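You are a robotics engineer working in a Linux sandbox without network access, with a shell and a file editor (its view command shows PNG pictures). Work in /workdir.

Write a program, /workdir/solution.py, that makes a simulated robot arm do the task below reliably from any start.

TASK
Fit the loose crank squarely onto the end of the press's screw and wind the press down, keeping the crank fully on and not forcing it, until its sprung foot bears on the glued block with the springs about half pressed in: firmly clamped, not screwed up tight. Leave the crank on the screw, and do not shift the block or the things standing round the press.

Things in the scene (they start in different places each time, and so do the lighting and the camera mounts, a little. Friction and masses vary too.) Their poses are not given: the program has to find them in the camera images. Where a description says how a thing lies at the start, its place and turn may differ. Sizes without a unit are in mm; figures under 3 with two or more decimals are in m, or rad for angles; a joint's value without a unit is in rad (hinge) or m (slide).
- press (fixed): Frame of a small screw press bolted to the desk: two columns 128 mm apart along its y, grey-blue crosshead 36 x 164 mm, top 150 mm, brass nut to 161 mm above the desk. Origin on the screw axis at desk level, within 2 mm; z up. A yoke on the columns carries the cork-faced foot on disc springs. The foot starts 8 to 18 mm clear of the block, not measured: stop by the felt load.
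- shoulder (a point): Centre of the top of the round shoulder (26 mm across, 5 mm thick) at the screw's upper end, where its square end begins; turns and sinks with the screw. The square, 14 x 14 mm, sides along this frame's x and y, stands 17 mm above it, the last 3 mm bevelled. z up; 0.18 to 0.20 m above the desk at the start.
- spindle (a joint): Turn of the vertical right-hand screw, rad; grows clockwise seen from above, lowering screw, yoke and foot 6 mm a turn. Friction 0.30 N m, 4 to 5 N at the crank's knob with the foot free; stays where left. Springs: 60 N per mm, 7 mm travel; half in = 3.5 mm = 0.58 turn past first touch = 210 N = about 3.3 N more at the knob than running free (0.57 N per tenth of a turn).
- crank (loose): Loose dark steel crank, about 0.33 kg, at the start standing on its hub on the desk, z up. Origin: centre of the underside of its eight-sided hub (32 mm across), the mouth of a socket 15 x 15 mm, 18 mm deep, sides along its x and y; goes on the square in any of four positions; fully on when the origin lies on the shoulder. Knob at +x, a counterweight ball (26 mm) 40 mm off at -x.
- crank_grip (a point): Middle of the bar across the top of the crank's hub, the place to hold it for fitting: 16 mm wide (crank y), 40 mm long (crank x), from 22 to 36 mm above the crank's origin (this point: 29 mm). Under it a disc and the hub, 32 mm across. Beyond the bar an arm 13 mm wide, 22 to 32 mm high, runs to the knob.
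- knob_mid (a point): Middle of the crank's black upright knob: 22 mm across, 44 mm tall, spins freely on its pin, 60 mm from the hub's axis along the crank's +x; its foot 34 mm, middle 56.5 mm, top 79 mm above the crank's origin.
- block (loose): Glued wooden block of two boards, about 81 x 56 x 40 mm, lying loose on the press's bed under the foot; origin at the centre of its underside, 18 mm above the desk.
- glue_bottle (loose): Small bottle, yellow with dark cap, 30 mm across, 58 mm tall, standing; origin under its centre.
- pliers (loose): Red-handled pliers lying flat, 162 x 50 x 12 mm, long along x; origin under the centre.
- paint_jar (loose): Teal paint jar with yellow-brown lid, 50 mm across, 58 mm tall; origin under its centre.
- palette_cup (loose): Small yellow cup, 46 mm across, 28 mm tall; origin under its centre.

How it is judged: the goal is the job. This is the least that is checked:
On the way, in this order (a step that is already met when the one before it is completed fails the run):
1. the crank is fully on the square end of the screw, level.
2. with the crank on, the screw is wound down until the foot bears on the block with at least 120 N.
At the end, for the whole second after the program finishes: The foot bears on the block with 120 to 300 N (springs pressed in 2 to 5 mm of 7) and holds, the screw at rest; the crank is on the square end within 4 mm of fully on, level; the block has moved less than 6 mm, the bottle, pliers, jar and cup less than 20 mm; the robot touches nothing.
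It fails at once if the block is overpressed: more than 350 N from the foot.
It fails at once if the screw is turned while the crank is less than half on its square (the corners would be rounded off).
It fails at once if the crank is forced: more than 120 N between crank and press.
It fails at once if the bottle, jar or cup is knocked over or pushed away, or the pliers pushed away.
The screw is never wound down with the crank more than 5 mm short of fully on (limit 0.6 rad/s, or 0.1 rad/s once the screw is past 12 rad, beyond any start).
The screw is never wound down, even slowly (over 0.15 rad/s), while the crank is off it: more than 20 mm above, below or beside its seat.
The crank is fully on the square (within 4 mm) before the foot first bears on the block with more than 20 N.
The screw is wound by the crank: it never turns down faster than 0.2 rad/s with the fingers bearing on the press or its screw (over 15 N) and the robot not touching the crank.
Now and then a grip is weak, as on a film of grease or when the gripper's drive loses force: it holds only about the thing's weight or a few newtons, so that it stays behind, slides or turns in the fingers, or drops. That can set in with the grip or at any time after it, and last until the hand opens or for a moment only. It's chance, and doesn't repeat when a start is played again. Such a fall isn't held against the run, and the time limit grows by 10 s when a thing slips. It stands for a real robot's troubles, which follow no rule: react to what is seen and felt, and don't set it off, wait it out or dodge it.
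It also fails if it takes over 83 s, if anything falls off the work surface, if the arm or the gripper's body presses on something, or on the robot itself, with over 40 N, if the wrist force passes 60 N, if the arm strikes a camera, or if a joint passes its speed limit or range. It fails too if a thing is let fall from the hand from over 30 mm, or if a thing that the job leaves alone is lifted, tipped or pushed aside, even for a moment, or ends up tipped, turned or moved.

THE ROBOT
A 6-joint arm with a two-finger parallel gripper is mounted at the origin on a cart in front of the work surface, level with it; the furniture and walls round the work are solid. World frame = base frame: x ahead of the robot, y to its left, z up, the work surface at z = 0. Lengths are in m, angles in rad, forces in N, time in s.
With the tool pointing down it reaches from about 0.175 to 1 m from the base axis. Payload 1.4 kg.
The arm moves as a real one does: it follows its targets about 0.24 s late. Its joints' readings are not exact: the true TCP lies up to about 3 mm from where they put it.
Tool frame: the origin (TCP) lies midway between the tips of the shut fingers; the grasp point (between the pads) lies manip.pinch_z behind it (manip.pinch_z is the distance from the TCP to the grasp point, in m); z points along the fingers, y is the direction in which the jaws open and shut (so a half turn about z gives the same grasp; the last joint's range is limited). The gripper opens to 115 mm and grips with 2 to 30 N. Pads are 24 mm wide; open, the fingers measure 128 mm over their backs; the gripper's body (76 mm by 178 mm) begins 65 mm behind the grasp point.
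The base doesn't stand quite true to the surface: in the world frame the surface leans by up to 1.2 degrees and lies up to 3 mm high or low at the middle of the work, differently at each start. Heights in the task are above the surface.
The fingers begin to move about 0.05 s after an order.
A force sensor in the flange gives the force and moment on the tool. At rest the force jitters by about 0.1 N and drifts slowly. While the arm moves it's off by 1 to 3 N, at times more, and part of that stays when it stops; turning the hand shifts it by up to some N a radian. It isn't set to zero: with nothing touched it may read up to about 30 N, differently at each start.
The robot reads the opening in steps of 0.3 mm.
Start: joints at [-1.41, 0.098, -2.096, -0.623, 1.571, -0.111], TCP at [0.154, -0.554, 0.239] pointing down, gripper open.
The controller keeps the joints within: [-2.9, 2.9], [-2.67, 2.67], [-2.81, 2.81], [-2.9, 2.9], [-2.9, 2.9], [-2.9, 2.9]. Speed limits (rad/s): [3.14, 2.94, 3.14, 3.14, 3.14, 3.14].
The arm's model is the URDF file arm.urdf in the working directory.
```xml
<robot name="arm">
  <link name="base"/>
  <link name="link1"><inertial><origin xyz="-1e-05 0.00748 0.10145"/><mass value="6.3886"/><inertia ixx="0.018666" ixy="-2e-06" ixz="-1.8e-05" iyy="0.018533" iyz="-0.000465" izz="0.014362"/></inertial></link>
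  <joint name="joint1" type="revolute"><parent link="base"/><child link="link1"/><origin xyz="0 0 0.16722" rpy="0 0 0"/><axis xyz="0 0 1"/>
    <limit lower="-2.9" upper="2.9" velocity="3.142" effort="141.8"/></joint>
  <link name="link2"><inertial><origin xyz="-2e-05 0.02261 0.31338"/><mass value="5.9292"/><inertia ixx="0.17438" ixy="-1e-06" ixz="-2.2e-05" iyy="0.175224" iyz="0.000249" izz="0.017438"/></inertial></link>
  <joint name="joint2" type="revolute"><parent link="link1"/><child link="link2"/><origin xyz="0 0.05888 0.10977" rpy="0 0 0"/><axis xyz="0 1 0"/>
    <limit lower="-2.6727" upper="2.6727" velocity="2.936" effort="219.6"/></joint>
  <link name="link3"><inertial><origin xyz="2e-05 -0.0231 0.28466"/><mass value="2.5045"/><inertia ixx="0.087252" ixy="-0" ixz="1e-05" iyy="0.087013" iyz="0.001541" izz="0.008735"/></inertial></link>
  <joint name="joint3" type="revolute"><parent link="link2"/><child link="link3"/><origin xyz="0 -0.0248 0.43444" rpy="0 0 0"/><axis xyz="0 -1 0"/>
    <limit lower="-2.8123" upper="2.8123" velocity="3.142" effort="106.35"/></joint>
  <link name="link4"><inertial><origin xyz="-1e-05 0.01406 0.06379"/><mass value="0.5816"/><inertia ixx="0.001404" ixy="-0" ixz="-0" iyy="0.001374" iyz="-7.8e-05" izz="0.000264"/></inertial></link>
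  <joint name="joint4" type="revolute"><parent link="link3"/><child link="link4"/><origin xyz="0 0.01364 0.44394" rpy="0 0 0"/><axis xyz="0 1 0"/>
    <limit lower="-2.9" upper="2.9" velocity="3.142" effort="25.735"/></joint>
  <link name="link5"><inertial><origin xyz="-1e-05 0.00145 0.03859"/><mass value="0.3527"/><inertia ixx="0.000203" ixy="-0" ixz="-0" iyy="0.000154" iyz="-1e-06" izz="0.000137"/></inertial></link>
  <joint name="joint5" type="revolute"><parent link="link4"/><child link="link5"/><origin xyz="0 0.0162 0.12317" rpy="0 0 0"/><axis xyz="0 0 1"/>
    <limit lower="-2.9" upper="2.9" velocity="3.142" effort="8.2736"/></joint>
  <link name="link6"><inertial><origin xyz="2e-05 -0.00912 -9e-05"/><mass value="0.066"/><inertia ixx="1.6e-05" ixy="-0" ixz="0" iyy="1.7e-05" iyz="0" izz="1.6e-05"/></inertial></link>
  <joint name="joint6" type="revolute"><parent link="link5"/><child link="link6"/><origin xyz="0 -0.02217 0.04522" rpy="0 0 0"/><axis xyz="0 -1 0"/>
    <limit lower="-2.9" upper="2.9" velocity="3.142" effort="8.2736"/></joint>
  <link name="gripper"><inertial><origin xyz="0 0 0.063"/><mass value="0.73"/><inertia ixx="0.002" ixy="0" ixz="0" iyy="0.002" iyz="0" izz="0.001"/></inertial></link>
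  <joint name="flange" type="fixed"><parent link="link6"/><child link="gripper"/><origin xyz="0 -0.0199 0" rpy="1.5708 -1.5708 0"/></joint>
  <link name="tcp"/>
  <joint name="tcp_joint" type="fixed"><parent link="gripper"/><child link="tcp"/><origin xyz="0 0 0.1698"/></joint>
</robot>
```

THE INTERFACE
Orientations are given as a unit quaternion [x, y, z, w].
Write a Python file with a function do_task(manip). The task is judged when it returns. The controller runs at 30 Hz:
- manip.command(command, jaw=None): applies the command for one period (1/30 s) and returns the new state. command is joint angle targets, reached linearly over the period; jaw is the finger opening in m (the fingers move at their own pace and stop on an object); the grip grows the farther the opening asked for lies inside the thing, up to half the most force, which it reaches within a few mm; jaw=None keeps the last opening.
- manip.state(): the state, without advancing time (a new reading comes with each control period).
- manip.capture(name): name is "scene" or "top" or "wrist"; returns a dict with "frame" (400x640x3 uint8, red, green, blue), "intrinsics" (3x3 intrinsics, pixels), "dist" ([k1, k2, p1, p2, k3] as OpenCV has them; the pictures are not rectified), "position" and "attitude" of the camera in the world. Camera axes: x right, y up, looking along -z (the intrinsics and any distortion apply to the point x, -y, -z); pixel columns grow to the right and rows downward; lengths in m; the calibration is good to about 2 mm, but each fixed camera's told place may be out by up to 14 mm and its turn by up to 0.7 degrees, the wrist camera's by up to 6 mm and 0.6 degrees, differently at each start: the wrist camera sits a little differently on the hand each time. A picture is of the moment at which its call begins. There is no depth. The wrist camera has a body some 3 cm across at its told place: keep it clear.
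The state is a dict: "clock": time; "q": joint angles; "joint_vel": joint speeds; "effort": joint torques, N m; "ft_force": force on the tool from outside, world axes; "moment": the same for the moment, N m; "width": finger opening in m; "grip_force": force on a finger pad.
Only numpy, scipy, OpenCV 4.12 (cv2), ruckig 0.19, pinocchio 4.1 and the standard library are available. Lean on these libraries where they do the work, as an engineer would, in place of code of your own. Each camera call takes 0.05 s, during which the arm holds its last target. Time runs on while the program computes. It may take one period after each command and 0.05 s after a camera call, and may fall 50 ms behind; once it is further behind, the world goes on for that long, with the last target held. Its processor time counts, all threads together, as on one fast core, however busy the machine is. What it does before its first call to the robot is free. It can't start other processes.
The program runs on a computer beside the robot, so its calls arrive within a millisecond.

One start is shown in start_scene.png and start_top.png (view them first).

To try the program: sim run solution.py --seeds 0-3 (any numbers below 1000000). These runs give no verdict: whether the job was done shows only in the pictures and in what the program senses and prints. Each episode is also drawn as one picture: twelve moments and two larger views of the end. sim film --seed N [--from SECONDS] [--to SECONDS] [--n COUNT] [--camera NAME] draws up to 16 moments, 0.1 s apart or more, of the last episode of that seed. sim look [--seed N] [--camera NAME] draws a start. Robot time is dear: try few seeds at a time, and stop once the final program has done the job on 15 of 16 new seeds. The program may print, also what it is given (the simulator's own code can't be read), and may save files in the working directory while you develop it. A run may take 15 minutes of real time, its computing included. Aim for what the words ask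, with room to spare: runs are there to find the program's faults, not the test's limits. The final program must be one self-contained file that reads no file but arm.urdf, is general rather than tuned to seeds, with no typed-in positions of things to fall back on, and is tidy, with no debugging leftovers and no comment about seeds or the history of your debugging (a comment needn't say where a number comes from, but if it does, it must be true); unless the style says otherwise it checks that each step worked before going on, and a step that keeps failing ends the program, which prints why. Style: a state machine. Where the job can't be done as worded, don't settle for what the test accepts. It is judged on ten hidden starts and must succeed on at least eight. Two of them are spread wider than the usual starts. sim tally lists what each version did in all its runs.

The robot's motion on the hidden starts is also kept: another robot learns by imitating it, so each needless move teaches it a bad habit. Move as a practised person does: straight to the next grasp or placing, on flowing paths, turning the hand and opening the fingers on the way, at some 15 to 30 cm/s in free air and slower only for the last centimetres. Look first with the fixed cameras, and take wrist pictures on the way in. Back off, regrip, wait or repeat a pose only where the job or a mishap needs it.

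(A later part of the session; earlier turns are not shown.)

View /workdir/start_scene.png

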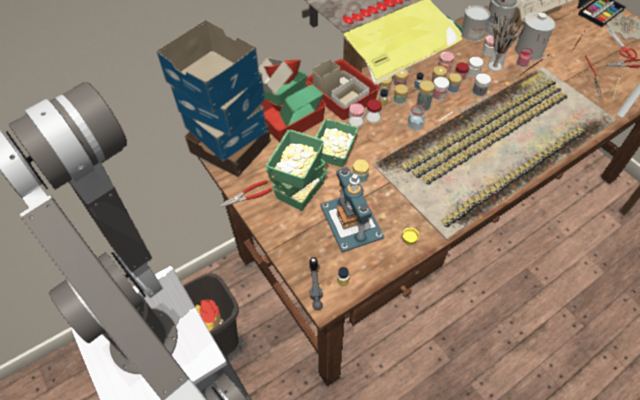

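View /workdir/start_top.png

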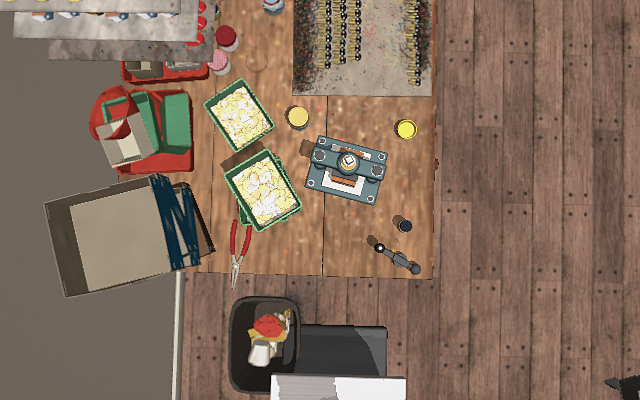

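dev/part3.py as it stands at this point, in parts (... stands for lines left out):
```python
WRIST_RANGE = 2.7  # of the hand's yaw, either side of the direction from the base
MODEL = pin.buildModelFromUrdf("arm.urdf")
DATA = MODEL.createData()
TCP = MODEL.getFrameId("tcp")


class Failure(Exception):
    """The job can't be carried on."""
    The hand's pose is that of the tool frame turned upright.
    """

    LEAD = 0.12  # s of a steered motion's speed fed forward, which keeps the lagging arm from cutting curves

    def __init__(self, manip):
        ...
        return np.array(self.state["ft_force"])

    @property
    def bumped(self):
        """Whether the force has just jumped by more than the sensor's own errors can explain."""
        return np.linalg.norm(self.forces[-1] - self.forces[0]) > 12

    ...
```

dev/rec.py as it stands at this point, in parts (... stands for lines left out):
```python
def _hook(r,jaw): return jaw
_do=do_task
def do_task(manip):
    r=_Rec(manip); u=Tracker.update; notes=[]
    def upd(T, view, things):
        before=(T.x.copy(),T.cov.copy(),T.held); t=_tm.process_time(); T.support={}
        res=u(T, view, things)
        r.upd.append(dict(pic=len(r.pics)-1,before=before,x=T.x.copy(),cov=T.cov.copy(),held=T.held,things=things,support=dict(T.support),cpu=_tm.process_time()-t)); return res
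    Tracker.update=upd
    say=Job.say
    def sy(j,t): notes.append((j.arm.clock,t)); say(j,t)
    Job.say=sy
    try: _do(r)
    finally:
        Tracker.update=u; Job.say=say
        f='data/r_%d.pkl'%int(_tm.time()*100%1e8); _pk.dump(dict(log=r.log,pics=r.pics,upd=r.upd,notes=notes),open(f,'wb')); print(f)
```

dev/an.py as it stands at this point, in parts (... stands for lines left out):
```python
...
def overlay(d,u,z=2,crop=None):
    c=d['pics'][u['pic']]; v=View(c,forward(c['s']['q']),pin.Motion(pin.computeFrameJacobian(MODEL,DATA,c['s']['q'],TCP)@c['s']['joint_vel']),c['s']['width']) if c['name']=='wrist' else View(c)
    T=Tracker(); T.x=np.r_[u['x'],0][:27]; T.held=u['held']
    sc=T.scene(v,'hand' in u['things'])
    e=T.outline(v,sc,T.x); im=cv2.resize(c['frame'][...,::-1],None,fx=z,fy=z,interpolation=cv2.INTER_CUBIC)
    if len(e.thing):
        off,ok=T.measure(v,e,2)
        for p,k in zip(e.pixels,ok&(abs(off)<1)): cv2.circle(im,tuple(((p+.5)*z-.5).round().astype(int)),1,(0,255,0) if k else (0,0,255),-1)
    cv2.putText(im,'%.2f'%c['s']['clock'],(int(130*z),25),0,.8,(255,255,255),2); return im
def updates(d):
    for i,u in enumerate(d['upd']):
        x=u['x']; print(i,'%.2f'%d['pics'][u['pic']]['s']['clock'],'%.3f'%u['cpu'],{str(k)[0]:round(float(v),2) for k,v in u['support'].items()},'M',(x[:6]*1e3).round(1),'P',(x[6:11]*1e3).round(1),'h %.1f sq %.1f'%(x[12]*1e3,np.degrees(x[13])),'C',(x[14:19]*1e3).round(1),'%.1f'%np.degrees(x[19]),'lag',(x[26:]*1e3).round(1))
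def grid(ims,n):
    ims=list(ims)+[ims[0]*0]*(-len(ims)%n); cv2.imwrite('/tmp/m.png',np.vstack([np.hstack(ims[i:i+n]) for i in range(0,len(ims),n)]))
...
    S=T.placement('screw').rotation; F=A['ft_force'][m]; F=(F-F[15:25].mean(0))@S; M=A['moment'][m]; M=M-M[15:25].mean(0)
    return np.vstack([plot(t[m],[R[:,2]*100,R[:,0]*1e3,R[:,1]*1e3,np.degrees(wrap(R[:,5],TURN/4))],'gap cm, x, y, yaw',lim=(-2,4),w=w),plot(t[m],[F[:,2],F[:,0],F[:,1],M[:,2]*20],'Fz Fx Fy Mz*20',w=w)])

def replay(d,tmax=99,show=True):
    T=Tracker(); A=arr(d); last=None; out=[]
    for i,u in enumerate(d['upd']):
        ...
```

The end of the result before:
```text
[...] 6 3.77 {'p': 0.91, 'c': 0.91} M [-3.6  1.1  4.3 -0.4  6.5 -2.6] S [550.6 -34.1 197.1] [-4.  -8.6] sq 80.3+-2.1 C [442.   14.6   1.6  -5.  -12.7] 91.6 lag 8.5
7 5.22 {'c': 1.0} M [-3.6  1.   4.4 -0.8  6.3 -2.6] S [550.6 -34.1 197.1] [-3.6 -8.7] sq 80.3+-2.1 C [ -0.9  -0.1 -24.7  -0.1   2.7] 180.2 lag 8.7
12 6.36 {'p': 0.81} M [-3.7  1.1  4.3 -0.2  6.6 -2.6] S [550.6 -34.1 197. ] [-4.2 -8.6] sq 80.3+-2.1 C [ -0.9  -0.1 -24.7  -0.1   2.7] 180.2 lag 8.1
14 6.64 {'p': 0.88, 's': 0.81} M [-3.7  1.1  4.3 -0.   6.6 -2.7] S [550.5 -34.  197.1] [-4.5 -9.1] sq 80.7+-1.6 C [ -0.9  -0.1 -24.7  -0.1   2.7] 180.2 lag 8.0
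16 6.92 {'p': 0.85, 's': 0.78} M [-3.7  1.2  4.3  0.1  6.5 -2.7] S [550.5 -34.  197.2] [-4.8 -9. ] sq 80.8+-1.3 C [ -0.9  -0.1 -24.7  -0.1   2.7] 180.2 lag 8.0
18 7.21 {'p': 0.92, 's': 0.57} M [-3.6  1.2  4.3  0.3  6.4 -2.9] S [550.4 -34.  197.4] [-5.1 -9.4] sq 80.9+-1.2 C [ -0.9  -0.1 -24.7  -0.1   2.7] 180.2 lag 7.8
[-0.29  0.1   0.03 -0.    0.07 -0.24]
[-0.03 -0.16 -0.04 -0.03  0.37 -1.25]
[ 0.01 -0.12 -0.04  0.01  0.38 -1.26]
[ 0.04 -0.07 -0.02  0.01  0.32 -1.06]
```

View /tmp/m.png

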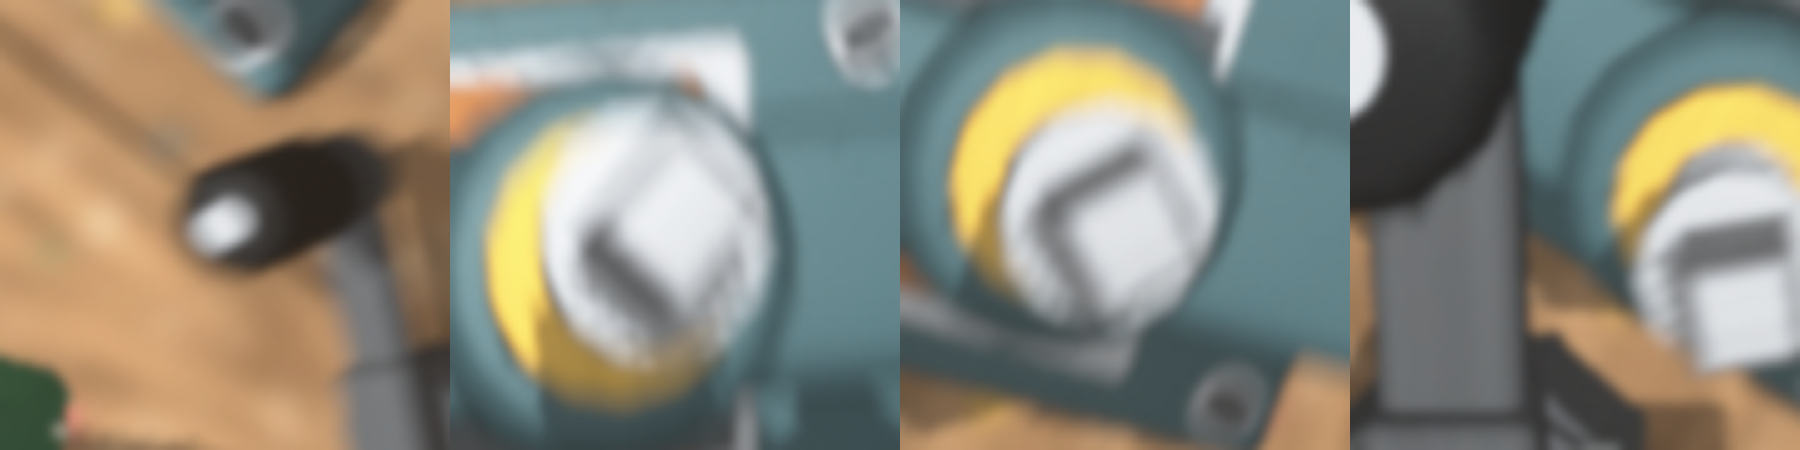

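```bash
cd /workdir/dev; python - <<'E'
s=open('part1.py').read()
s=s.replace("BRIGHTER, 2),  # bevelled tip","BRIGHTER, 1),  # bevelled tip").replace("DARKER, 2),  # square","DARKER, 1),  # square")
a=s.index("# ---------------------------------------------------------------- tracking")
s=s[:a]+'''# ---------------------------------------------------------------- tracking

Edges = namedtuple("Edges", "points pixels normals cues")
MOUNT, PRESS, HEIGHT, SQUARE = slice(0, 6), slice(6, 12), 12, 13
CRANK, SHAKE, LAG = slice(14, 20), slice(20, 26), 26


class Tracker:
    """Iterated Kalman filter on the outlines seen in the pictures.

    Its state: the error of the wrist camera's mount, the press's pose, the shoulder's height, the
    square's yaw, the crank's pose (in the hand's frame while it is held), the error in the camera's
    place for the latest picture, and the time by which a blurred picture trails the hand's motion.
    """

    MIN_EDGES = 20
    MIN_SUPPORT = {"hand": 0.8, "press": 0.5, "crank": 0.5, "screw": 0.4}  # share of the outline to be found
    BLUR = 0.005  # s: an edge that sweeps across the picture is less sure by its speed times this

    def __init__(self):
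        self.x = np.zeros(27)
        self.cov = np.eye(27)
        self.held = False
        self.view = None
        self.assume(MOUNT, 0, [3 * MM] * 3 + [0.006] * 3)
        self.assume([HEIGHT, SQUARE, LAG], [0.19, 0, 0.005], [6 * MM, 0.12, 0.005])

    def copy(self):
        twin = copy.copy(self)
        twin.x, twin.cov = self.x.copy(), self.cov.copy()
        return twin

    def assume(self, where, value, sigma):
        self.x[where] = value
        self.cov[where, :] = self.cov[:, where] = 0
        self.loosen(where, sigma)

    def loosen(self, where, sigma):
        index = np.arange(len(self.x))[where]
        self.cov[index, index] += np.square(sigma)

    def sigma(self, where):
        return np.sqrt(self.cov.diagonal()[where])

    def show(self, view):
        """Make this the picture that things are fitted to."""
        self.view = view
        self.assume(SHAKE, 0, np.repeat((8 * MM, 0.007) if view.tool is None else (0.3 * MM, 0.0007), 3))
        self.loosen(PRESS, np.repeat((0.15 * MM, 0.0007), 3))  # the joints' errors change along the way

    def placement(self, thing, tool=None, x=None):
        x = self.x if x is None else x
        if thing == "hand":
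            return tool
        if thing == "crank":
            return tool * FLIP * frame(x[CRANK]) if self.held else frame(x[CRANK])
        press = frame(x[PRESS])
        if thing == "press":
            return press
        return press * pin.SE3(turned(x[SQUARE] - x[PRESS][5]), np.array([0, 0, x[HEIGHT]]))

    def in_camera(self, thing, x):
        view = self.view
        camera = view.camera if view.tool is None else view.camera * pin.exp6(x[MOUNT])
        if not (thing == "hand" or thing == "crank" and self.held):
            camera = camera * pin.exp6(x[SHAKE] - x[LAG] * view.motion)
        return camera.actInv(self.placement(thing, view.tool, x))

    def shapes_down_to(self, thing):
        """The shapes that may hide a thing, the nearest first, and then its own."""
        aloft = self.held or self.x[CRANK][2] > 0.1
        shapes = {} if self.view.tool is None else {"hand": hand_shape(self.view.width, thing == "hand")}
        for name in ("crank", "screw", "press") if aloft else ("screw", "press", "crank"):
            if thing not in shapes:
                shapes[name] = SHAPES[name]
        return shapes

    def outline(self, thing, x):
        """The visible points on the outlines of a thing's parts."""
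        view = self.view
        normals, offsets, own, rows = [], [], [], [np.zeros((0, 11))]
        for name, parts in self.shapes_down_to(thing).items():
            placement = self.in_camera(name, x)
            for part in parts:
                points = carry(placement, part.points)
                if points[:, 2].min() < 0.02:
                    continue
                corners = view.pixels(points)
                a = cv2.convexHull(corners.astype(np.float32), returnPoints=False)[:, 0]
                b = np.append(a[1:], a[0])
                sides = corners[b] - corners[a]
                lengths = np.hypot(*sides.T) + 1e-9
                normals.append(sides[:, ::-1] * [1, -1] / lengths[:, None])
                offsets.append((normals[-1] * corners[a]).sum(1))
                own.append(name == thing)
                if name == thing and part.cue is not None:
                    ends = np.cumsum(lengths)
                    step = max(1.5, part.spacing * MM * view.matrix[0, 0] / points[0, 2])
                    along = np.arange(step / 2, ends[-1], step)
                    i = np.searchsorted(ends, along)
                    back = ((ends[i] - along) / lengths[i])[:, None]
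                    rows.append(np.hstack([part.points[a[i]] * back + part.points[b[i]] * (1 - back),
                                           view.pixels(points[a[i]] * back + points[b[i]] * (1 - back)),
                                           normals[-1][i], np.tile((*part.cue, len(own) - 1), (len(i), 1))]))
        points, pixels, ways, cues, index = np.split(np.vstack(rows), [3, 5, 7, 10], axis=1)
        starts = np.cumsum([0] + [len(n) for n in normals[:-1]])
        outside = np.maximum.reduceat(pixels @ np.vstack(normals).T - np.concatenate(offsets), starts, axis=1)
        order = np.arange(len(own)) - index
        covered = (order < 0) & (outside < np.where(own, 1.0, 3.0))
        merged = (order > 0) & (cues[:, 2:] > 0) & (outside < 1.5)  # parts of one colour show no edge between them
        framed = (pixels > 4) & (pixels < np.array(view.rgb.shape[1::-1]) - 5)
        keep = framed.all(1) & ~(covered | merged).any(1)
        return Edges(points[keep], pixels[keep], ways[keep], cues[keep].astype(np.float32))

    def jacobian(self, thing, edges, x):
        """Pixels of the edge points per unit of each state, shape (points, 2, states)."""
        steps = np.vstack([np.zeros(len(x)), 1e-5 * np.eye(len(x))])
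        moved = np.array([self.in_camera(thing, x + step).homogeneous[:3] for step in steps])
        pixels = self.view.pixels(edges.points @ moved[:, :, :3].transpose(0, 2, 1) + moved[:, None, :, 3])
        return (pixels[1:] - pixels[0]).transpose(1, 2, 0) / 1e-5

    def search(self, thing, edges):
        """The change of state that fits best on a grid along the two ways in which the edges are least sure."""
        root = np.linalg.cholesky(self.cov)
        shifts = self.jacobian(thing, edges, self.x) @ root
        _, spread, ways = np.linalg.svd(shifts.mean(0), full_matrices=False)
        steps = [np.arange(-n, n + 1) * 3 / n for n in np.clip(np.ceil(2 * spread), 1, 18)]
        grid = np.stack(np.meshgrid(*steps), -1).reshape(-1, 2)
        pixels = edges.pixels[:, None] + (shifts @ ways.T @ grid.T).transpose(0, 2, 1)
        inner, outer = (self.view.colours(pixels + side * edges.normals[:, None]) for side in (-1.5, 1.5))
        score = np.minimum(contrast(inner, outer, (inner + outer) / 2 + 10, edges.cues), 0.35).mean(0)
        return root @ ways.T @ grid[np.argmax(score - 0.002 * (grid ** 2).sum(1))]

    def measure(self, edges, reach):
        """Offset of the picture's edge from each point, along its normal, and whether there is one."""
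        along = np.arange(-reach - 1.5, reach + 1.6, 0.5)
        colours = self.view.colours(edges.pixels[:, None] + along[:, None] * edges.normals[:, None])
        step = contrast(colours[:, :-4], colours[:, 4:], colours.mean(1, keepdims=True) + 10, edges.cues)
        left, middle, right, along = step[:, :-2], step[:, 1:-1], step[:, 2:], along[3:-3]
        peaks = np.where((middle >= left) & (middle > right), middle * np.exp(-0.5 * (along / reach) ** 2), 0)
        at = np.arange(len(peaks)), peaks.argmax(1)
        bend = np.minimum(left[at] - 2 * middle[at] + right[at], -1e-6)
        return along[at[1]] + 0.25 * (left[at] - right[at]) / bend, peaks[at] > 0.07

    def fit(self, thing):
        """Fit a thing to the picture. Returns the share of its outline found, or 0 if too little to count."""
        x, information = self.x.copy(), np.linalg.inv(self.cov)
        edges = self.outline(thing, x)
        if self.view.tool is not None and len(edges.points) >= self.MIN_EDGES:
            x += self.search(thing, edges)
        for reach in (10, 7, 5, 3, 2) if thing == "hand" else (5, 3, 2):
            edges = self.outline(thing, x)
            if len(edges.points) < self.MIN_EDGES:
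                return 0.0
            offsets, found = self.measure(edges, reach)
            slopes = np.einsum("ni,nij->nj", edges.normals, self.jacobian(thing, edges, x))
            noise = np.hypot(1, self.BLUR * slopes[:, LAG])
            change = np.zeros_like(x)
            for _ in range(5):
                misfit = (offsets - slopes @ change) / noise
                weights = found / (noise * (1 + (3.5 * misfit / reach) ** 2)) ** 2
                hessian = information + slopes.T @ (slopes * weights[:, None])
                change = np.linalg.solve(hessian, slopes.T @ (weights * offsets) + information @ (self.x - x))
            x += change
        support = np.mean(found & (abs(misfit) < 1))
        if support < self.MIN_SUPPORT[thing]:
            return 0.0
        self.x, self.cov = x, np.linalg.inv(hessian)
        return support

    def follow_slip(self):
        """If the picture shows the held crank shifted in the fingers, take over its new pose and say so."""
        trial = self.copy()
        trial.loosen(CRANK, [1.5 * MM, 0.3 * MM, 2.5 * MM, 0.005, 0.06, 0.01])
        edges = self.outline("crank", self.x)
        if len(edges.points) < self.MIN_EDGES or not trial.fit("crank"):
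            return False
        shifts = self.view.pixels(carry(trial.in_camera("crank", trial.x), edges.points)) - edges.pixels
        if np.sqrt(np.mean((shifts * edges.normals).sum(1) ** 2)) < 1.0:
            return False
        self.assume(CRANK, trial.x[CRANK], trial.sigma(CRANK))
        return True
'''
open('part1.py','w').write(s)

s=open('part3.py').read()
s=s.replace("LEAD = 0.12 ","LEAD = 0.11 ")
s=s.replace('''    @property
    def bumped(self):''','''    def moment_about(self, point):
        """The sensor's moment, taken about a point instead of the flange."""
        return self.state["moment"] + np.cross(carry(self.tool, FLANGE) - point, self.force)

    @property
    def bumped(self):''')
s=s.replace('TCP = MODEL.getFrameId("tcp")\n','TCP = MODEL.getFrameId("tcp")\nFLANGE = np.array([0, 0, -0.1698])  # in the tool frame\n')
open('part3.py','w').write(s)
E
python - <<'E'
s=open('part4.py').read()
a=s.index("# ---------------------------------------------------------------- the job")
s=s[:a]+'''# ---------------------------------------------------------------- the job

BAR, KNOB = 16 * MM, 22 * MM  # widths between the pads
SQUARE_HEIGHT = 17 * MM
CARRY_HEIGHT = SQUARE_HEIGHT + 20 * MM  # of the crank above its seat
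KNOB_GRIP_HEIGHT = 43 * MM  # of the fingertips above the crank's origin: clear of its bar and ball
OVER_KNOB = 50 * MM  # from there to well above the knob
FIT_OFFSETS = [(0, 0, 0), (0, 0, 0), (1.5, 0, 0), (-1.5, 0, 0), (0, 1.5, 0), (0, -1.5, 0),
               (1.5, 1.5, 3), (-1.5, -1.5, -3), (1.5, -1.5, -3), (-1.5, 1.5, 3)]  # mm, mm, degrees, try by try


def raised(pose, height):
    return pose + np.array([0, 0, height, 0, 0, 0])


def beyond(value, slack):
    return np.sign(value) * np.maximum(abs(value) - slack, 0)


class Job:
    """The state machine. Each state is a method that checks its outcome and returns the next state.

    Without mishaps: calibrate, survey, reach, grip, lift, transfer, fit, let_go, take_knob, wind, leave.
    """

    MAX_VISITS = {"fit": len(FIT_OFFSETS), "take_knob": 8, "wind": 8, "find_knob": 8}  # 5 for the others

    def __init__(self, manip):
        self.arm = Arm(manip)
        self.tracker = Tracker()
        self.gauge = LoadGauge()
        self.visits = Counter()
        self.trouble = None
        self.last_picture = -np.inf
        self.home = self.arm.goal
        self.grasp = None
        self.pick_pose = None  # of the hand where it took the crank from the desk
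        self.grip_pose = None  # of the crank in the hand, as it was gripped
        self.quarter = 0  # which of its four positions on the square the crank takes
        self.first_yaw = None  # of the crank before the winding
        self.force_zero = None

    def run(self):
        state = self.calibrate
        while state:
            name = state.__name__
            self.visits[name] += 1
            if self.visits[name] > self.MAX_VISITS.get(name, 5):
                raise Failure(f"step '{name}' keeps failing: {self.trouble}")
            self.say(name)
            state = state()

    def say(self, text):
        print(f"{self.arm.clock:5.1f} s  {text}")

    def mishap(self, trouble, state):
        self.trouble = trouble
        self.say(trouble)
        return state

    def picture(self, interval=0.0):
        """Take a wrist picture for the tracker, unless the last one is more recent than interval."""
        if self.arm.clock - self.last_picture < interval:
            return False
        self.last_picture = self.arm.clock
        self.tracker.show(self.arm.picture("wrist"))
        return True

    # ---- fetching the crank

    def calibrate(self):
        """Find how the wrist camera sits on the hand, from the pads in its picture."""
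        self.picture()
        if not self.tracker.fit("hand"):
            return self.mishap("the wrist camera doesn't show the pads", self.calibrate)
        return self.survey

    def survey(self):
        """Find the press and the crank with the top camera, and choose the grasp."""
        tracker, view = self.tracker, self.arm.picture("top")
        tracker.held = False
        for where, templates, height in ((PRESS, BED_TEMPLATES, 0.02), (CRANK, CRANK_TEMPLATES, 0.03)):
            x, y, yaw = find(view, templates, height)
            tracker.assume(where, [x, y, 0, 0, 0, yaw], [0.05, 0.05, 4 * MM, 0.012, 0.012, 0.06])
        tracker.show(view)
        if not tracker.fit("press"):
            return self.mishap("the top camera doesn't show the press", self.survey)
        if not tracker.fit("crank"):
            return self.mishap("the top camera doesn't show the crank standing on its hub", self.survey)
        view.camera = view.camera * pin.exp6(tracker.x[SHAKE])
        tracker.assume([SQUARE], square_yaw(view, tracker.placement("screw").translation + [0, 0, 12 * MM]), 0.12)
        crank = tracker.placement("crank")
        self.grasp, room = choose_grasp(crank, Obstacles(view, tracker.placement("press"), crank), self.arm.goal[5])
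        self.say(f"{self.grasp} {room}")
        return self.reach

    def reach(self):
        """Go over the crank and down round its bar, correcting the aim by wrist pictures on the way."""
        arm, tracker = self.arm, self.tracker
        yaw = wrap(tracker.x[CRANK][5] + self.grasp.side)

        def target(height=0.0):
            return raised(pose_of(tracker.placement("crank") * self.grasp.tool() * FLIP, yaw), height)

        arm.jaw = self.grasp.opening
        height = max(arm.goal[2] - target()[2], 0.0)
        arm.move(target(height), 0.3)
        seen = tracker.sigma(CRANK)[0] < 3 * MM
        for lower, speed, overlap in ((0.13, 0.2, 0.55), (0.01, 0.2, 0.5), (0.0, 0.04, 0.3), (np.inf, 0, 0)):
            while arm.time_left > overlap or (height <= 0.13 and not seen):
                arm.step()
                away = arm.pose - target()
                if away[2] < 0.13 and arm.bumped:
                    arm.halt()
                    return self.mishap("the hand met something on its way down", self.stand_back)
                if np.hypot(*away[:2]) < 0.12 and (away[2] > 0.05 or not seen) and self.picture(0.26):
                    if tracker.fit("crank"):
                        seen = True
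                        tracker.fit("press") and tracker.fit("screw")
                        arm.move(target(height), 0.1, at_least=0.3)
                    elif not seen and not arm.strokes:
                        return self.mishap("the wrist camera doesn't show the crank on its hub", self.stand_back)
            if lower < height:
                height = lower
                arm.move(target(height), speed)
        arm.arrive(2.5 * MM)
        return self.grip

    def grip(self):
        """Close on the bar and measure how the crank sits in the hand."""
        arm, tracker = self.arm, self.tracker
        firm = arm.close_on(BAR)
        if tracker.x[CRANK][2] < 0.1:
            self.pick_pose = arm.goal
        held = pose_of((arm.tool * FLIP).actInv(tracker.placement("crank")), self.grasp.side)
        held[[1, 3, 5]] = 0, 0, self.grasp.side  # the jaws centre the bar and set it square
        tracker.held = True
        tracker.assume(CRANK, held, [0.7 * MM + abs(self.grasp.shift) / 8, 0.4 * MM, 0.3 * MM, 0.006, 0.003, 0.02])
        if not firm:
            return self.mishap("the grip on the bar isn't firm", self.find_crank)
        self.picture()
        if not tracker.fit("crank"):
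            return self.mishap("the crank doesn't sit square in the hand", self.find_crank)
        self.grip_pose = tracker.x[CRANK].copy()
        return self.lift

    def over_screw(self, height):
        """The hand's pose that holds the crank this far above its seat."""
        crank = self.tracker.placement("screw") * pin.SE3(turned(self.quarter * TURN / 4), np.array([0, 0, height]))
        return pose_of(crank * frame(self.tracker.x[CRANK]).inverse(), self.arm.goal[5])

    def choose_quarter(self):
        """The least turn of the hand that leaves the square in the camera's view beside the crank."""
        press, hand = self.tracker.x[PRESS], self.arm.goal
        heading = np.arctan2(*(press - hand)[1::-1])
        costs = {}
        for self.quarter in range(4):
            yaw = self.over_screw(0)[5]
            if abs(yaw - np.arctan2(*press[1::-1])) < WRIST_RANGE:
                costs[self.quarter] = abs(yaw - hand[5]) + 5 * max(0.6 - abs(np.sin(yaw - heading)), 0)
        self.quarter = min(costs, key=costs.get)

    def slipped(self, fresh_picture, tolerance):
        """Whether the crank has left the fingers, or a fresh picture shows it shifted too far in them."""
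        if abs(self.arm.width - BAR) > 2 * MM:
            return True
        if not (fresh_picture and self.tracker.follow_slip()):
            return False
        change = abs(self.tracker.x[CRANK] - self.grip_pose)
        self.say(f"the crank has shifted in the fingers {change*1e3}")
        return max(change[:3].max(), 0.04 * change[3:].max()) > tolerance

    def lift(self):
        """Raise the crank straight up from among the things round it."""
        arm = self.arm
        self.choose_quarter()
        arm.move(raised(arm.goal, self.over_screw(CARRY_HEIGHT + 5 * MM)[2] - arm.goal[2]), 0.25)
        while arm.time_left > 0.5:
            arm.step()
            if self.slipped(self.picture(0.26), 2 * MM) or not arm.holds(BAR):
                return self.mishap("the crank slips", self.set_down)
        return self.transfer

    def transfer(self):
        """Bring the crank over the screw; the hand has turned, and is slow, when the square is in close view."""
        arm, tracker = self.arm, self.tracker
        way = np.r_[(self.over_screw(CARRY_HEIGHT) - arm.goal)[:2], 0, 0, 0, 0]
        short = way * min(1.0, 0.06 / np.linalg.norm(way))
        for left, speed, overlap in ((short, 0.25, 0.5), (0, 0.1, 0.25)):
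            arm.move(self.over_screw(CARRY_HEIGHT) - left, speed)
            while arm.time_left > overlap:
                arm.step()
                fresh = self.picture(0.2)
                if self.slipped(fresh, 6 * MM):
                    return self.mishap("the crank slips", self.set_down)
                if fresh and tracker.fit("press"):
                    tracker.fit("screw")
                    arm.move(self.over_screw(CARRY_HEIGHT) - left, 0.1, at_least=min(arm.time_left, 0.3))
        if tracker.sigma(SQUARE) > 0.025:
            return self.mishap("the square hasn't been seen well enough", self.peek)
        return self.fit

    def peek(self):
        """Move the crank to one side, so that the camera sees the square."""
        arm = self.arm
        arm.move(pose_of(frame(self.over_screw(CARRY_HEIGHT)) * pin.SE3(np.eye(3), np.array([0, 0.05, 0])), arm.goal[5]), 0.2)
        arm.arrive(5 * MM)
        self.tracker.loosen([HEIGHT, SQUARE], [2 * MM, 0.08])
        self.picture()
        self.tracker.fit("press") and self.tracker.fit("screw")
        return self.transfer

    # ---- fitting it

    def fit(self):
        """Lower the socket over the square, yielding to it sideways and in yaw, until the hub lands."""
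        arm = self.arm
        x, y, yaw = FIT_OFFSETS[self.visits["fit"] - 1]
        offset = np.array([x * MM, y * MM, 0, 0, 0, np.radians(yaw)])
        axis = self.tracker.placement("screw").rotation[:, 2]
        loads, speed, pressed, deadline = deque(maxlen=8), 0.0, 0, arm.clock + 6
        while arm.clock < deadline:
            seat = self.over_screw(0)
            gap, ahead = (arm.pose - seat)[2], (arm.goal - seat)[2]
            free = gap > SQUARE_HEIGHT + 2.5 * MM
            if self.slipped(gap > SQUARE_HEIGHT + 6 * MM and self.picture(0.26), 6 * MM):
                return self.mishap("the crank slips", self.set_down if free else self.find_crank)
            if free and abs(arm.goal - self.over_screw(ahead) - offset).max() > 0.2 * MM:
                arm.move(self.over_screw(ahead) + offset, 0.05)
            load = np.r_[arm.force, arm.moment_about(self.tracker.placement("crank", arm.tool).translation)[2]]
            if free or not loads:
                loads.append(load)
            *across, push, twist = load - np.mean(loads, axis=0)
            pressed = pressed + 1 if push > 4 else 0
            if gap < 3 * MM and pressed or gap < -2.5 * MM:
                return self.let_go
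            if pressed > 20 or push > 25:
                break
            wanted = np.interp(ahead / MM, [1, 4, 8, 11, 19, 30], [9, 30, 30, 12, 12, 50]) * MM
            miss = arm.pose - self.over_screw(gap) - offset
            if free and ahead < SQUARE_HEIGHT + 4 * MM and (np.hypot(*miss[:2]) > 0.7 * MM or abs(miss[5]) > 0.02):
                wanted = 0.0
            speed = min(wanted * np.clip(1 - (push - 1.5) / 6, -0.5, 1), speed + 0.3 * DT)
            velocity = np.r_[-speed * axis, 0, 0, 0]
            if not free:
                velocity[:2] += 0.3 * MM * beyond(np.array(across), 1.5)
                velocity[5] = np.clip(2 * beyond(twist, 0.03), -0.1, 0.1)
            arm.step(velocity * DT)
        arm.halt()
        arm.move(raised(arm.goal, SQUARE_HEIGHT + 8 * MM - gap), 0.06)
        arm.arrive(1 * MM)
        retry = self.peek if self.visits["fit"] == 1 else self.fit
        return self.mishap(f"the socket stuck {gap / MM:.0f} mm above its seat", retry)

    def expect_on_screw(self, yaw, yaw_sigma=0.04, height_sigma=2.5 * MM):
        seat = pose_of(self.tracker.placement("screw"))
        self.tracker.held = False
        self.tracker.assume(CRANK, np.r_[seat[:5], yaw], [0.7 * MM, 0.7 * MM, height_sigma, 0.015, 0.015, yaw_sigma])

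    def seated(self):
        """Whether the crank, as last seen, is fully on the square and level."""
        crank = pose_of(self.tracker.placement("screw").actInv(self.tracker.placement("crank")))
        self.say(f"on screw {crank*1e3}")
        return np.hypot(*crank[:2]) < 3 * MM and abs(crank[2]) < 3.5 * MM and np.hypot(*crank[3:5]) < 0.07

    def let_go(self):
        """Leave the crank on the screw."""
        self.arm.halt()
        self.expect_on_screw(self.tracker.x[SQUARE] + self.quarter * TURN / 4)
        self.arm.open()
        return self.take_knob

    # ---- winding

    def at_knob(self, height=0.0):
        knob = carry(self.tracker.placement("crank"), np.array([RADIUS, 0, KNOB_GRIP_HEIGHT + height]))
        return np.r_[knob, self.tracker.x[PRESS][3:5], self.arm.goal[5]]

    def take_knob(self):
        """Slide the open fingers round the knob, see on the way that the crank is fully on, and grip."""
        arm, tracker = self.arm, self.tracker
        arm.move(self.at_knob(), 0.2)
        seen = tracker.sigma(CRANK)[5] < 0.025
        while arm.time_left > 0.1:
            arm.step()
            if arm.time_left > 0.2 and self.picture(0.26) and tracker.fit("press") and tracker.fit("crank"):
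                seen = True
                arm.move(self.at_knob(), 0.1, at_least=min(arm.time_left, 0.3))
        if not (seen and self.seated()):
            return self.mishap("the crank isn't seen fully on the square", self.find_knob)
        arm.arrive(2.5 * MM)
        if self.force_zero is None:
            self.force_zero = np.mean(list(arm.forces)[-3:], axis=0)
            self.first_yaw = tracker.x[CRANK][5]
        if not arm.close_on(KNOB):
            return self.mishap("the grip on the knob isn't firm", self.find_knob)
        return self.wind

    def wind(self):
        """Lead the knob down its helix, yielding to loads across it, until the springs are half in."""
        arm, tracker, gauge = self.arm, self.tracker, self.gauge
        axes = frame(np.r_[tracker.x[PRESS][:5], self.first_yaw]).rotation
        up = axes[:, 2]

        def outward(angle):
            return axes @ turned(-angle)[:, 0]

        start = planned = angle = self.first_yaw - tracker.x[CRANK][5]
        centre = arm.planned[:3] - RADIUS * outward(angle)
        rate, sunk, resting = 0.0, 0.0, 0
        while resting < 5:
            force, radial = arm.force - self.force_zero, outward(angle)
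            if not arm.holds(KNOB) or np.linalg.norm(force) > 30:
                arm.halt()
                gauge.forget_after(angle - 0.5)
                self.record_turn(angle - start)
                return self.mishap("the knob slips", self.find_knob)
            if angle > 4.5 * TURN:
                raise Failure("no load is felt, though the foot should have met the block by now")
            if rate > 0.4 and angle > start + 0.3:
                gauge.add(angle, force @ np.cross(up, radial))
            to_go = max(gauge.touch() + HALF_PRESSED - planned, 0)
            rate = min(rate + 4 * DT, 2.0, np.sqrt(3 * to_go))
            resting = resting + 1 if rate == 0 else 0
            give = 0.25 * MM * DT * (force @ radial) * radial
            rise = np.clip(0.25 * MM * DT * (force @ up - 2), -4 * MM - sunk, 2 * MM - sunk)  # bear down a little
            along = RADIUS * (outward(planned + rate * DT) - outward(planned)) - THREAD * rate * DT * up
            centre, sunk, planned = centre + give, sunk + rise, planned + rate * DT
            arm.step(np.r_[along + give + rise * up, 0, 0, 0])
            lever = arm.tool.translation - centre
            angle += np.arctan2(lever @ np.cross(radial, up), lever @ radial)
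        self.record_turn(angle - start)
        past = (angle - gauge.touch()) / TURN
        self.say(f"wound {angle / TURN:.2f} turns, {past:.2f} past first touch: about {360 * past:.0f} N on the block")
        return self.leave

    def record_turn(self, angle):
        self.tracker.x[[HEIGHT, SQUARE]] -= THREAD * angle, angle
        self.expect_on_screw(self.tracker.x[CRANK][5] - angle)

    def leave(self):
        """Let go of the knob, rise clear of it, and see that the crank has stayed on."""
        arm = self.arm
        arm.open()
        arm.move(raised(arm.goal, 0.07), 0.2)
        arm.arrive(5 * MM)
        if not (self.sight_on_screw() and self.seated()):
            raise Failure("the press is wound down, but the crank isn't seen fully on the square")
        self.say("done")

    # ---- after mishaps

    def fit_best(self, guesses, sigma):
        """Fit the loose crank to a new picture from several guesses at its pose, and keep the best fit."""
        self.picture()
        self.tracker.held = False
        self.tracker.assume(CRANK, guesses[0], sigma)
        self.tracker.fit("press")
        trials = [self.tracker.copy() for _ in guesses]
        for trial, guess in zip(trials, guesses):
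            trial.assume(CRANK, guess, sigma)
        supports = [trial.fit("crank") for trial in trials]
        best = trials[np.argmax(supports)]
        if max(supports) < 0.6:
            return False
        self.tracker.x, self.tracker.cov = best.x, best.cov
        return True

    def sight_on_screw(self, turns=(0,), heights=(0,)):
        """Look for the crank on the screw, turned back from where it was thought to be, or riding high."""
        seat = np.r_[pose_of(self.tracker.placement("screw"))[:5], self.tracker.x[CRANK][5]]
        guesses = [seat + [0, 0, height, 0, 0, turn] for height in heights for turn in turns]
        return self.fit_best(guesses, [0.7 * MM, 0.7 * MM, 2.5 * MM, 0.02, 0.02, 0.06])

    def find_knob(self):
        """Open the hand, see where the crank has stopped on the screw, and line the hand up with the knob."""
        arm = self.arm
        arm.open()
        arm.wait(0.2)
        turns = (0, 0.15, 0.3, 0.5)
        if self.sight_on_screw(turns) and self.seated():
            if abs(frame(arm.goal).actInv(frame(self.at_knob())).translation[1]) < 5 * MM:
                return self.take_knob
        arm.move(raised(arm.goal, self.at_knob(OVER_KNOB)[2] - arm.goal[2]), 0.2)
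        arm.arrive(5 * MM)
        if not self.sight_on_screw(turns, heights=(0, 8 * MM, 16 * MM)):
            return self.mishap("the crank isn't seen on the screw", self.stand_back)
        if not self.seated():
            return self.take_off_again()
        arm.move(self.at_knob(OVER_KNOB), 0.2)
        arm.coast(0.15)
        return self.take_knob

    def take_off_again(self):
        """The crank sits high or askew on the screw: take it by its bar, to fit it once more."""
        yaws = {side: wrap(self.tracker.x[CRANK][5] + side) for side in (0.0, np.pi)}
        side = min(yaws, key=lambda side: abs(yaws[side] - self.arm.goal[5]) + 10 * (abs(yaws[side]) > WRIST_RANGE - 0.2))
        self.grasp = Grasp(side, 0.0, 0.0)
        return self.mishap("the crank isn't fully on", self.reach)

    def set_down(self):
        """Put a slipping crank back where it stood, unless it falls first."""
        arm = self.arm
        arm.halt()
        legs = ((raised(self.pick_pose, max(arm.goal[2] - self.pick_pose[2], 0)), 0.25, 0.35),
                (raised(self.pick_pose, min(arm.goal[2] - self.pick_pose[2], 12 * MM)), 0.2, 0.2),
                (self.pick_pose, 0.03, 0.0))
        for pose, speed, overlap in legs:
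            arm.move(pose, speed)
            while arm.time_left > overlap:
                arm.step()
                if arm.width < BAR - 3 * MM or arm.bumped:
                    return self.find_crank
        arm.arrive(2 * MM)
        return self.find_crank

    def find_crank(self):
        """Open the hand and look for the crank close by: on the screw, or on the desk under the hand."""
        arm, tracker = self.arm, self.tracker
        arm.halt()
        last = pose_of(tracker.placement("crank", arm.tool))
        arm.open()
        arm.wait(0.4)
        if np.hypot(*(last - pose_of(tracker.placement("screw")))[:2]) < 0.02:
            self.expect_on_screw(last[5])
            return self.find_knob
        guess = np.r_[last[:2], 0, tracker.x[PRESS][3:5], last[5]]
        guess[2] = (frame(self.pick_pose) * FLIP * self.grasp.tool().inverse()).translation[2]
        guesses = [guess + [0, 0, 0, 0, 0, turn] for turn in (0, -0.2, 0.2)]
        if self.fit_best(guesses, [5 * MM, 5 * MM, 1 * MM, 0.01, 0.01, 0.07]):
            self.grasp = self.grasp._replace(shift=0.0)
            change = pose_of(tracker.placement("crank") * self.grasp.tool() * FLIP, self.pick_pose[5]) - self.pick_pose
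            if np.hypot(*change[:2]) < 8 * MM and abs(change[5]) < 0.12:
                return self.reach
        return self.stand_back

    def stand_back(self):
        """Rise and move out of the top camera's way."""
        arm = self.arm
        arm.jaw = OPENING
        arm.move(raised(arm.goal, max(self.home[2] - arm.goal[2], 0)), 0.25)
        arm.coast(0.4)
        arm.move(np.r_[(arm.goal + self.home)[:2] / 2, arm.goal[2], 0, 0, arm.goal[5]], 0.3)
        arm.arrive(0.02)
        arm.move(raised(arm.goal, self.home[2] - arm.goal[2]))
        return self.survey


def do_task(manip):
    try:
        Job(manip).run()
    except Failure as failure:
        print("Stopped:", failure)
'''
open('part4.py','w').write(s)

s=open('rec.py').read()
a=s.index("    r=_Rec(manip)"); b=s.index("    say=Job.say")
s=s[:a]+'''    r=_Rec(manip); u=Tracker.fit; notes=[]
    def upd(T, thing):
        before=(T.x.copy(),T.cov.copy(),T.held); t=_tm.process_time()
        res=u(T, thing)
        r.upd.append(dict(pic=len(r.pics)-1,before=before,x=T.x.copy(),cov=T.cov.copy(),held=T.held,things=[thing],support={thing:res},cpu=_tm.process_time()-t)); return res
    Tracker.fit=upd
'''+s[b:].replace("Tracker.update=u","Tracker.fit=u").replace("def sy(j,t): notes.append((j.arm.clock,t)); say(j,t)","def sy(j,t): notes.append((j.arm.clock,t)); r.notes=notes; r.job=j; t in ('calibrate','survey','lift','transfer','let_go','take_knob','leave') or say(j,t)")
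open('rec.py','w').write(s)
s=open('an.py').read()
a=s.index("    sc=T.scene"); b=s.index("    cv2.putText(im,'%.2f'%c")
s=s[:a]+'''    T.view=v; im=cv2.resize(c['frame'][...,::-1],None,fx=z,fy=z,interpolation=cv2.INTER_CUBIC)
    for th in ('press','screw','crank'):
        e=T.outline(th,T.x)
        if len(e.points):
            off,ok=T.measure(e,2)
            for p,k in zip(e.pixels,ok&(abs(off)<1)): cv2.circle(im,tuple(((p+.5)*z-.5).round().astype(int)),1,(0,255,0) if k else (0,0,255),-1)
'''+s[b:]
s=s[:s.index("def replay")]
s=s.replace("'P',(x[6:11]*1e3).round(1),'h %.1f sq %.1f'%(x[12]*1e3,np.degrees(x[13]))","'S',(Tracker().placement('screw',None,x).translation*1e3).round(1),(x[9:11]*1e3).round(1),'sq %.1f+-%.1f'%(np.degrees(x[13]),np.degrees(u['cov'][13,13]**.5))")
open('an.py','w').write(s)
E
sh mk.sh; cd ..; sim run dev/run.py --seeds 131,121,124,10,11,12
```

```text
seed 131: ran (24.73 s, 0.37 s of it while the program computed)
  peaks (forces smoothed over 0.04 s; joint_speed as a share of its limit): {'wrist_N': 10.89, 'joint_speed': 0.55}
  printed:
      0.0 s  Grasp(side=0.0, pitch=np.float64(0.0), shift=np.float64(-0.03)) 0.01679999940097332
      0.0 s  reach
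      4.8 s  grip
      7.8 s  the crank has shifted in the fingers [0.36 0.07 3.25 2.91 9.67 6.69]
      8.3 s  fit
     11.4 s  on screw [ 0.23 -0.27  0.01 -0.39  2.79  1.07]
     11.9 s  wind
     22.3 s  wound 2.96 turns, 0.57 past first touch: about 206 N on the block
     23.4 s  on screw [-0.01  0.17  0.43  1.12 -0.43 96.12]
     23.4 s  done
    data/r_21949607.pkl
seed 121: ran (1.55 s)
  peaks (forces smoothed over 0.04 s; joint_speed as a share of its limit): {'wrist_N': 0.02, 'joint_speed': 0.0}
  printed:
      0.0 s  the wrist camera doesn't show the pads
      0.0 s  the wrist camera doesn't show the pads
      0.0 s  the wrist camera doesn't show the pads
      0.0 s  the wrist camera doesn't show the pads
      0.0 s  the wrist camera doesn't show the pads
    Stopped: step 'calibrate' keeps failing: the wrist camera doesn't show the pads
    data/r_21943059.pkl
seed 124: ran (24.25 s, 0.37 s of it while the program computed)
  peaks (forces smoothed over 0.04 s; joint_speed as a share of its limit): {'wrist_N': 18.79, 'joint_speed': 0.32}
  printed:
      0.0 s  Grasp(side=3.141592653589793, pitch=np.float64(-0.3490658503988659), shift=np.float64(0.03)) 0.008787600323557854
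      0.0 s  reach
      5.0 s  grip
      8.3 s  fit
     11.4 s  on screw [ 0.15 -0.5   0.73  0.07  4.35  2.43]
     11.9 s  wind
     21.8 s  wound 2.84 turns, 0.57 past first touch: about 206 N on the block
     22.9 s  on screw [ -0.02  -0.2    0.44   1.35   1.24 118.25]
     22.9 s  done
    data/r_21947996.pkl
seed 10: ran (23.9 s, 0.32 s of it while the program computed)
  peaks (forces smoothed over 0.04 s; joint_speed as a share of its limit): {'wrist_N': 19.88, 'joint_speed': 0.46}
  printed:
      0.0 s  Grasp(side=0.0, pitch=np.float64(0.0), shift=np.float64(0.0)) 0.04355039447546005
      0.0 s  reach
      4.5 s  grip
      7.6 s  fit
     10.9 s  on screw [    0.62    -0.78    -0.1     -4.98     2.83 -1564.89]
     11.4 s  wind
     21.4 s  wound 2.89 turns, 0.57 past first touch: about 207 N on the block
     22.6 s  on screw [    0.15    -0.21     0.77    -0.3      8.53 -1453.23]
     22.6 s  done
    data/r_21947949.pkl
seed 11: ran (23.13 s, 0.37 s of it while the program computed)
  peaks (forces smoothed over 0.04 s; joint_speed as a share of its limit): {'wrist_N': 10.7, 'joint_speed': 0.47}
  printed:
      0.0 s  Grasp(side=3.141592653589793, pitch=np.float64(0.0), shift=np.float64(0.0)) 0.012000000104308128
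      0.0 s  reach
      4.2 s  grip
      7.0 s  the square hasn't been seen well enough
      7.0 s  peek
      8.6 s  fit
     11.8 s  on screw [-0.37 -0.38  0.03 -0.71 -0.35 -2.56]
     12.3 s  wind
     20.7 s  wound 2.33 turns, 0.57 past first touch: about 205 N on the block
     21.8 s  on screw [ -0.3    0.25  -0.18   1.37   0.42 117.37]
     21.8 s  done
    data/r_21949898.pkl
seed 12: ran (1.55 s)
  peaks (forces smoothed over 0.04 s; joint_speed as a share of its limit): {'wrist_N': 0.02, 'joint_speed': 0.0}
  printed:
      0.0 s  the wrist camera doesn't show the pads
      0.0 s  the wrist camera doesn't show the pads
      0.0 s  the wrist camera doesn't show the pads
      0.0 s  the wrist camera doesn't show the pads
      0.0 s  the wrist camera doesn't show the pads
    Stopped: step 'calibrate' keeps failing: the wrist camera doesn't show the pads
    data/r_21948557.pkl
seed 10 drawn, picture: /workdir/pics/film_17_10.png
seed 11 drawn, picture: /workdir/pics/film_17_11.png
seed 124 drawn, picture: /workdir/pics/film_17_124.png
seed 131 drawn, picture: /workdir/pics/film_17_131.png
6 run
```

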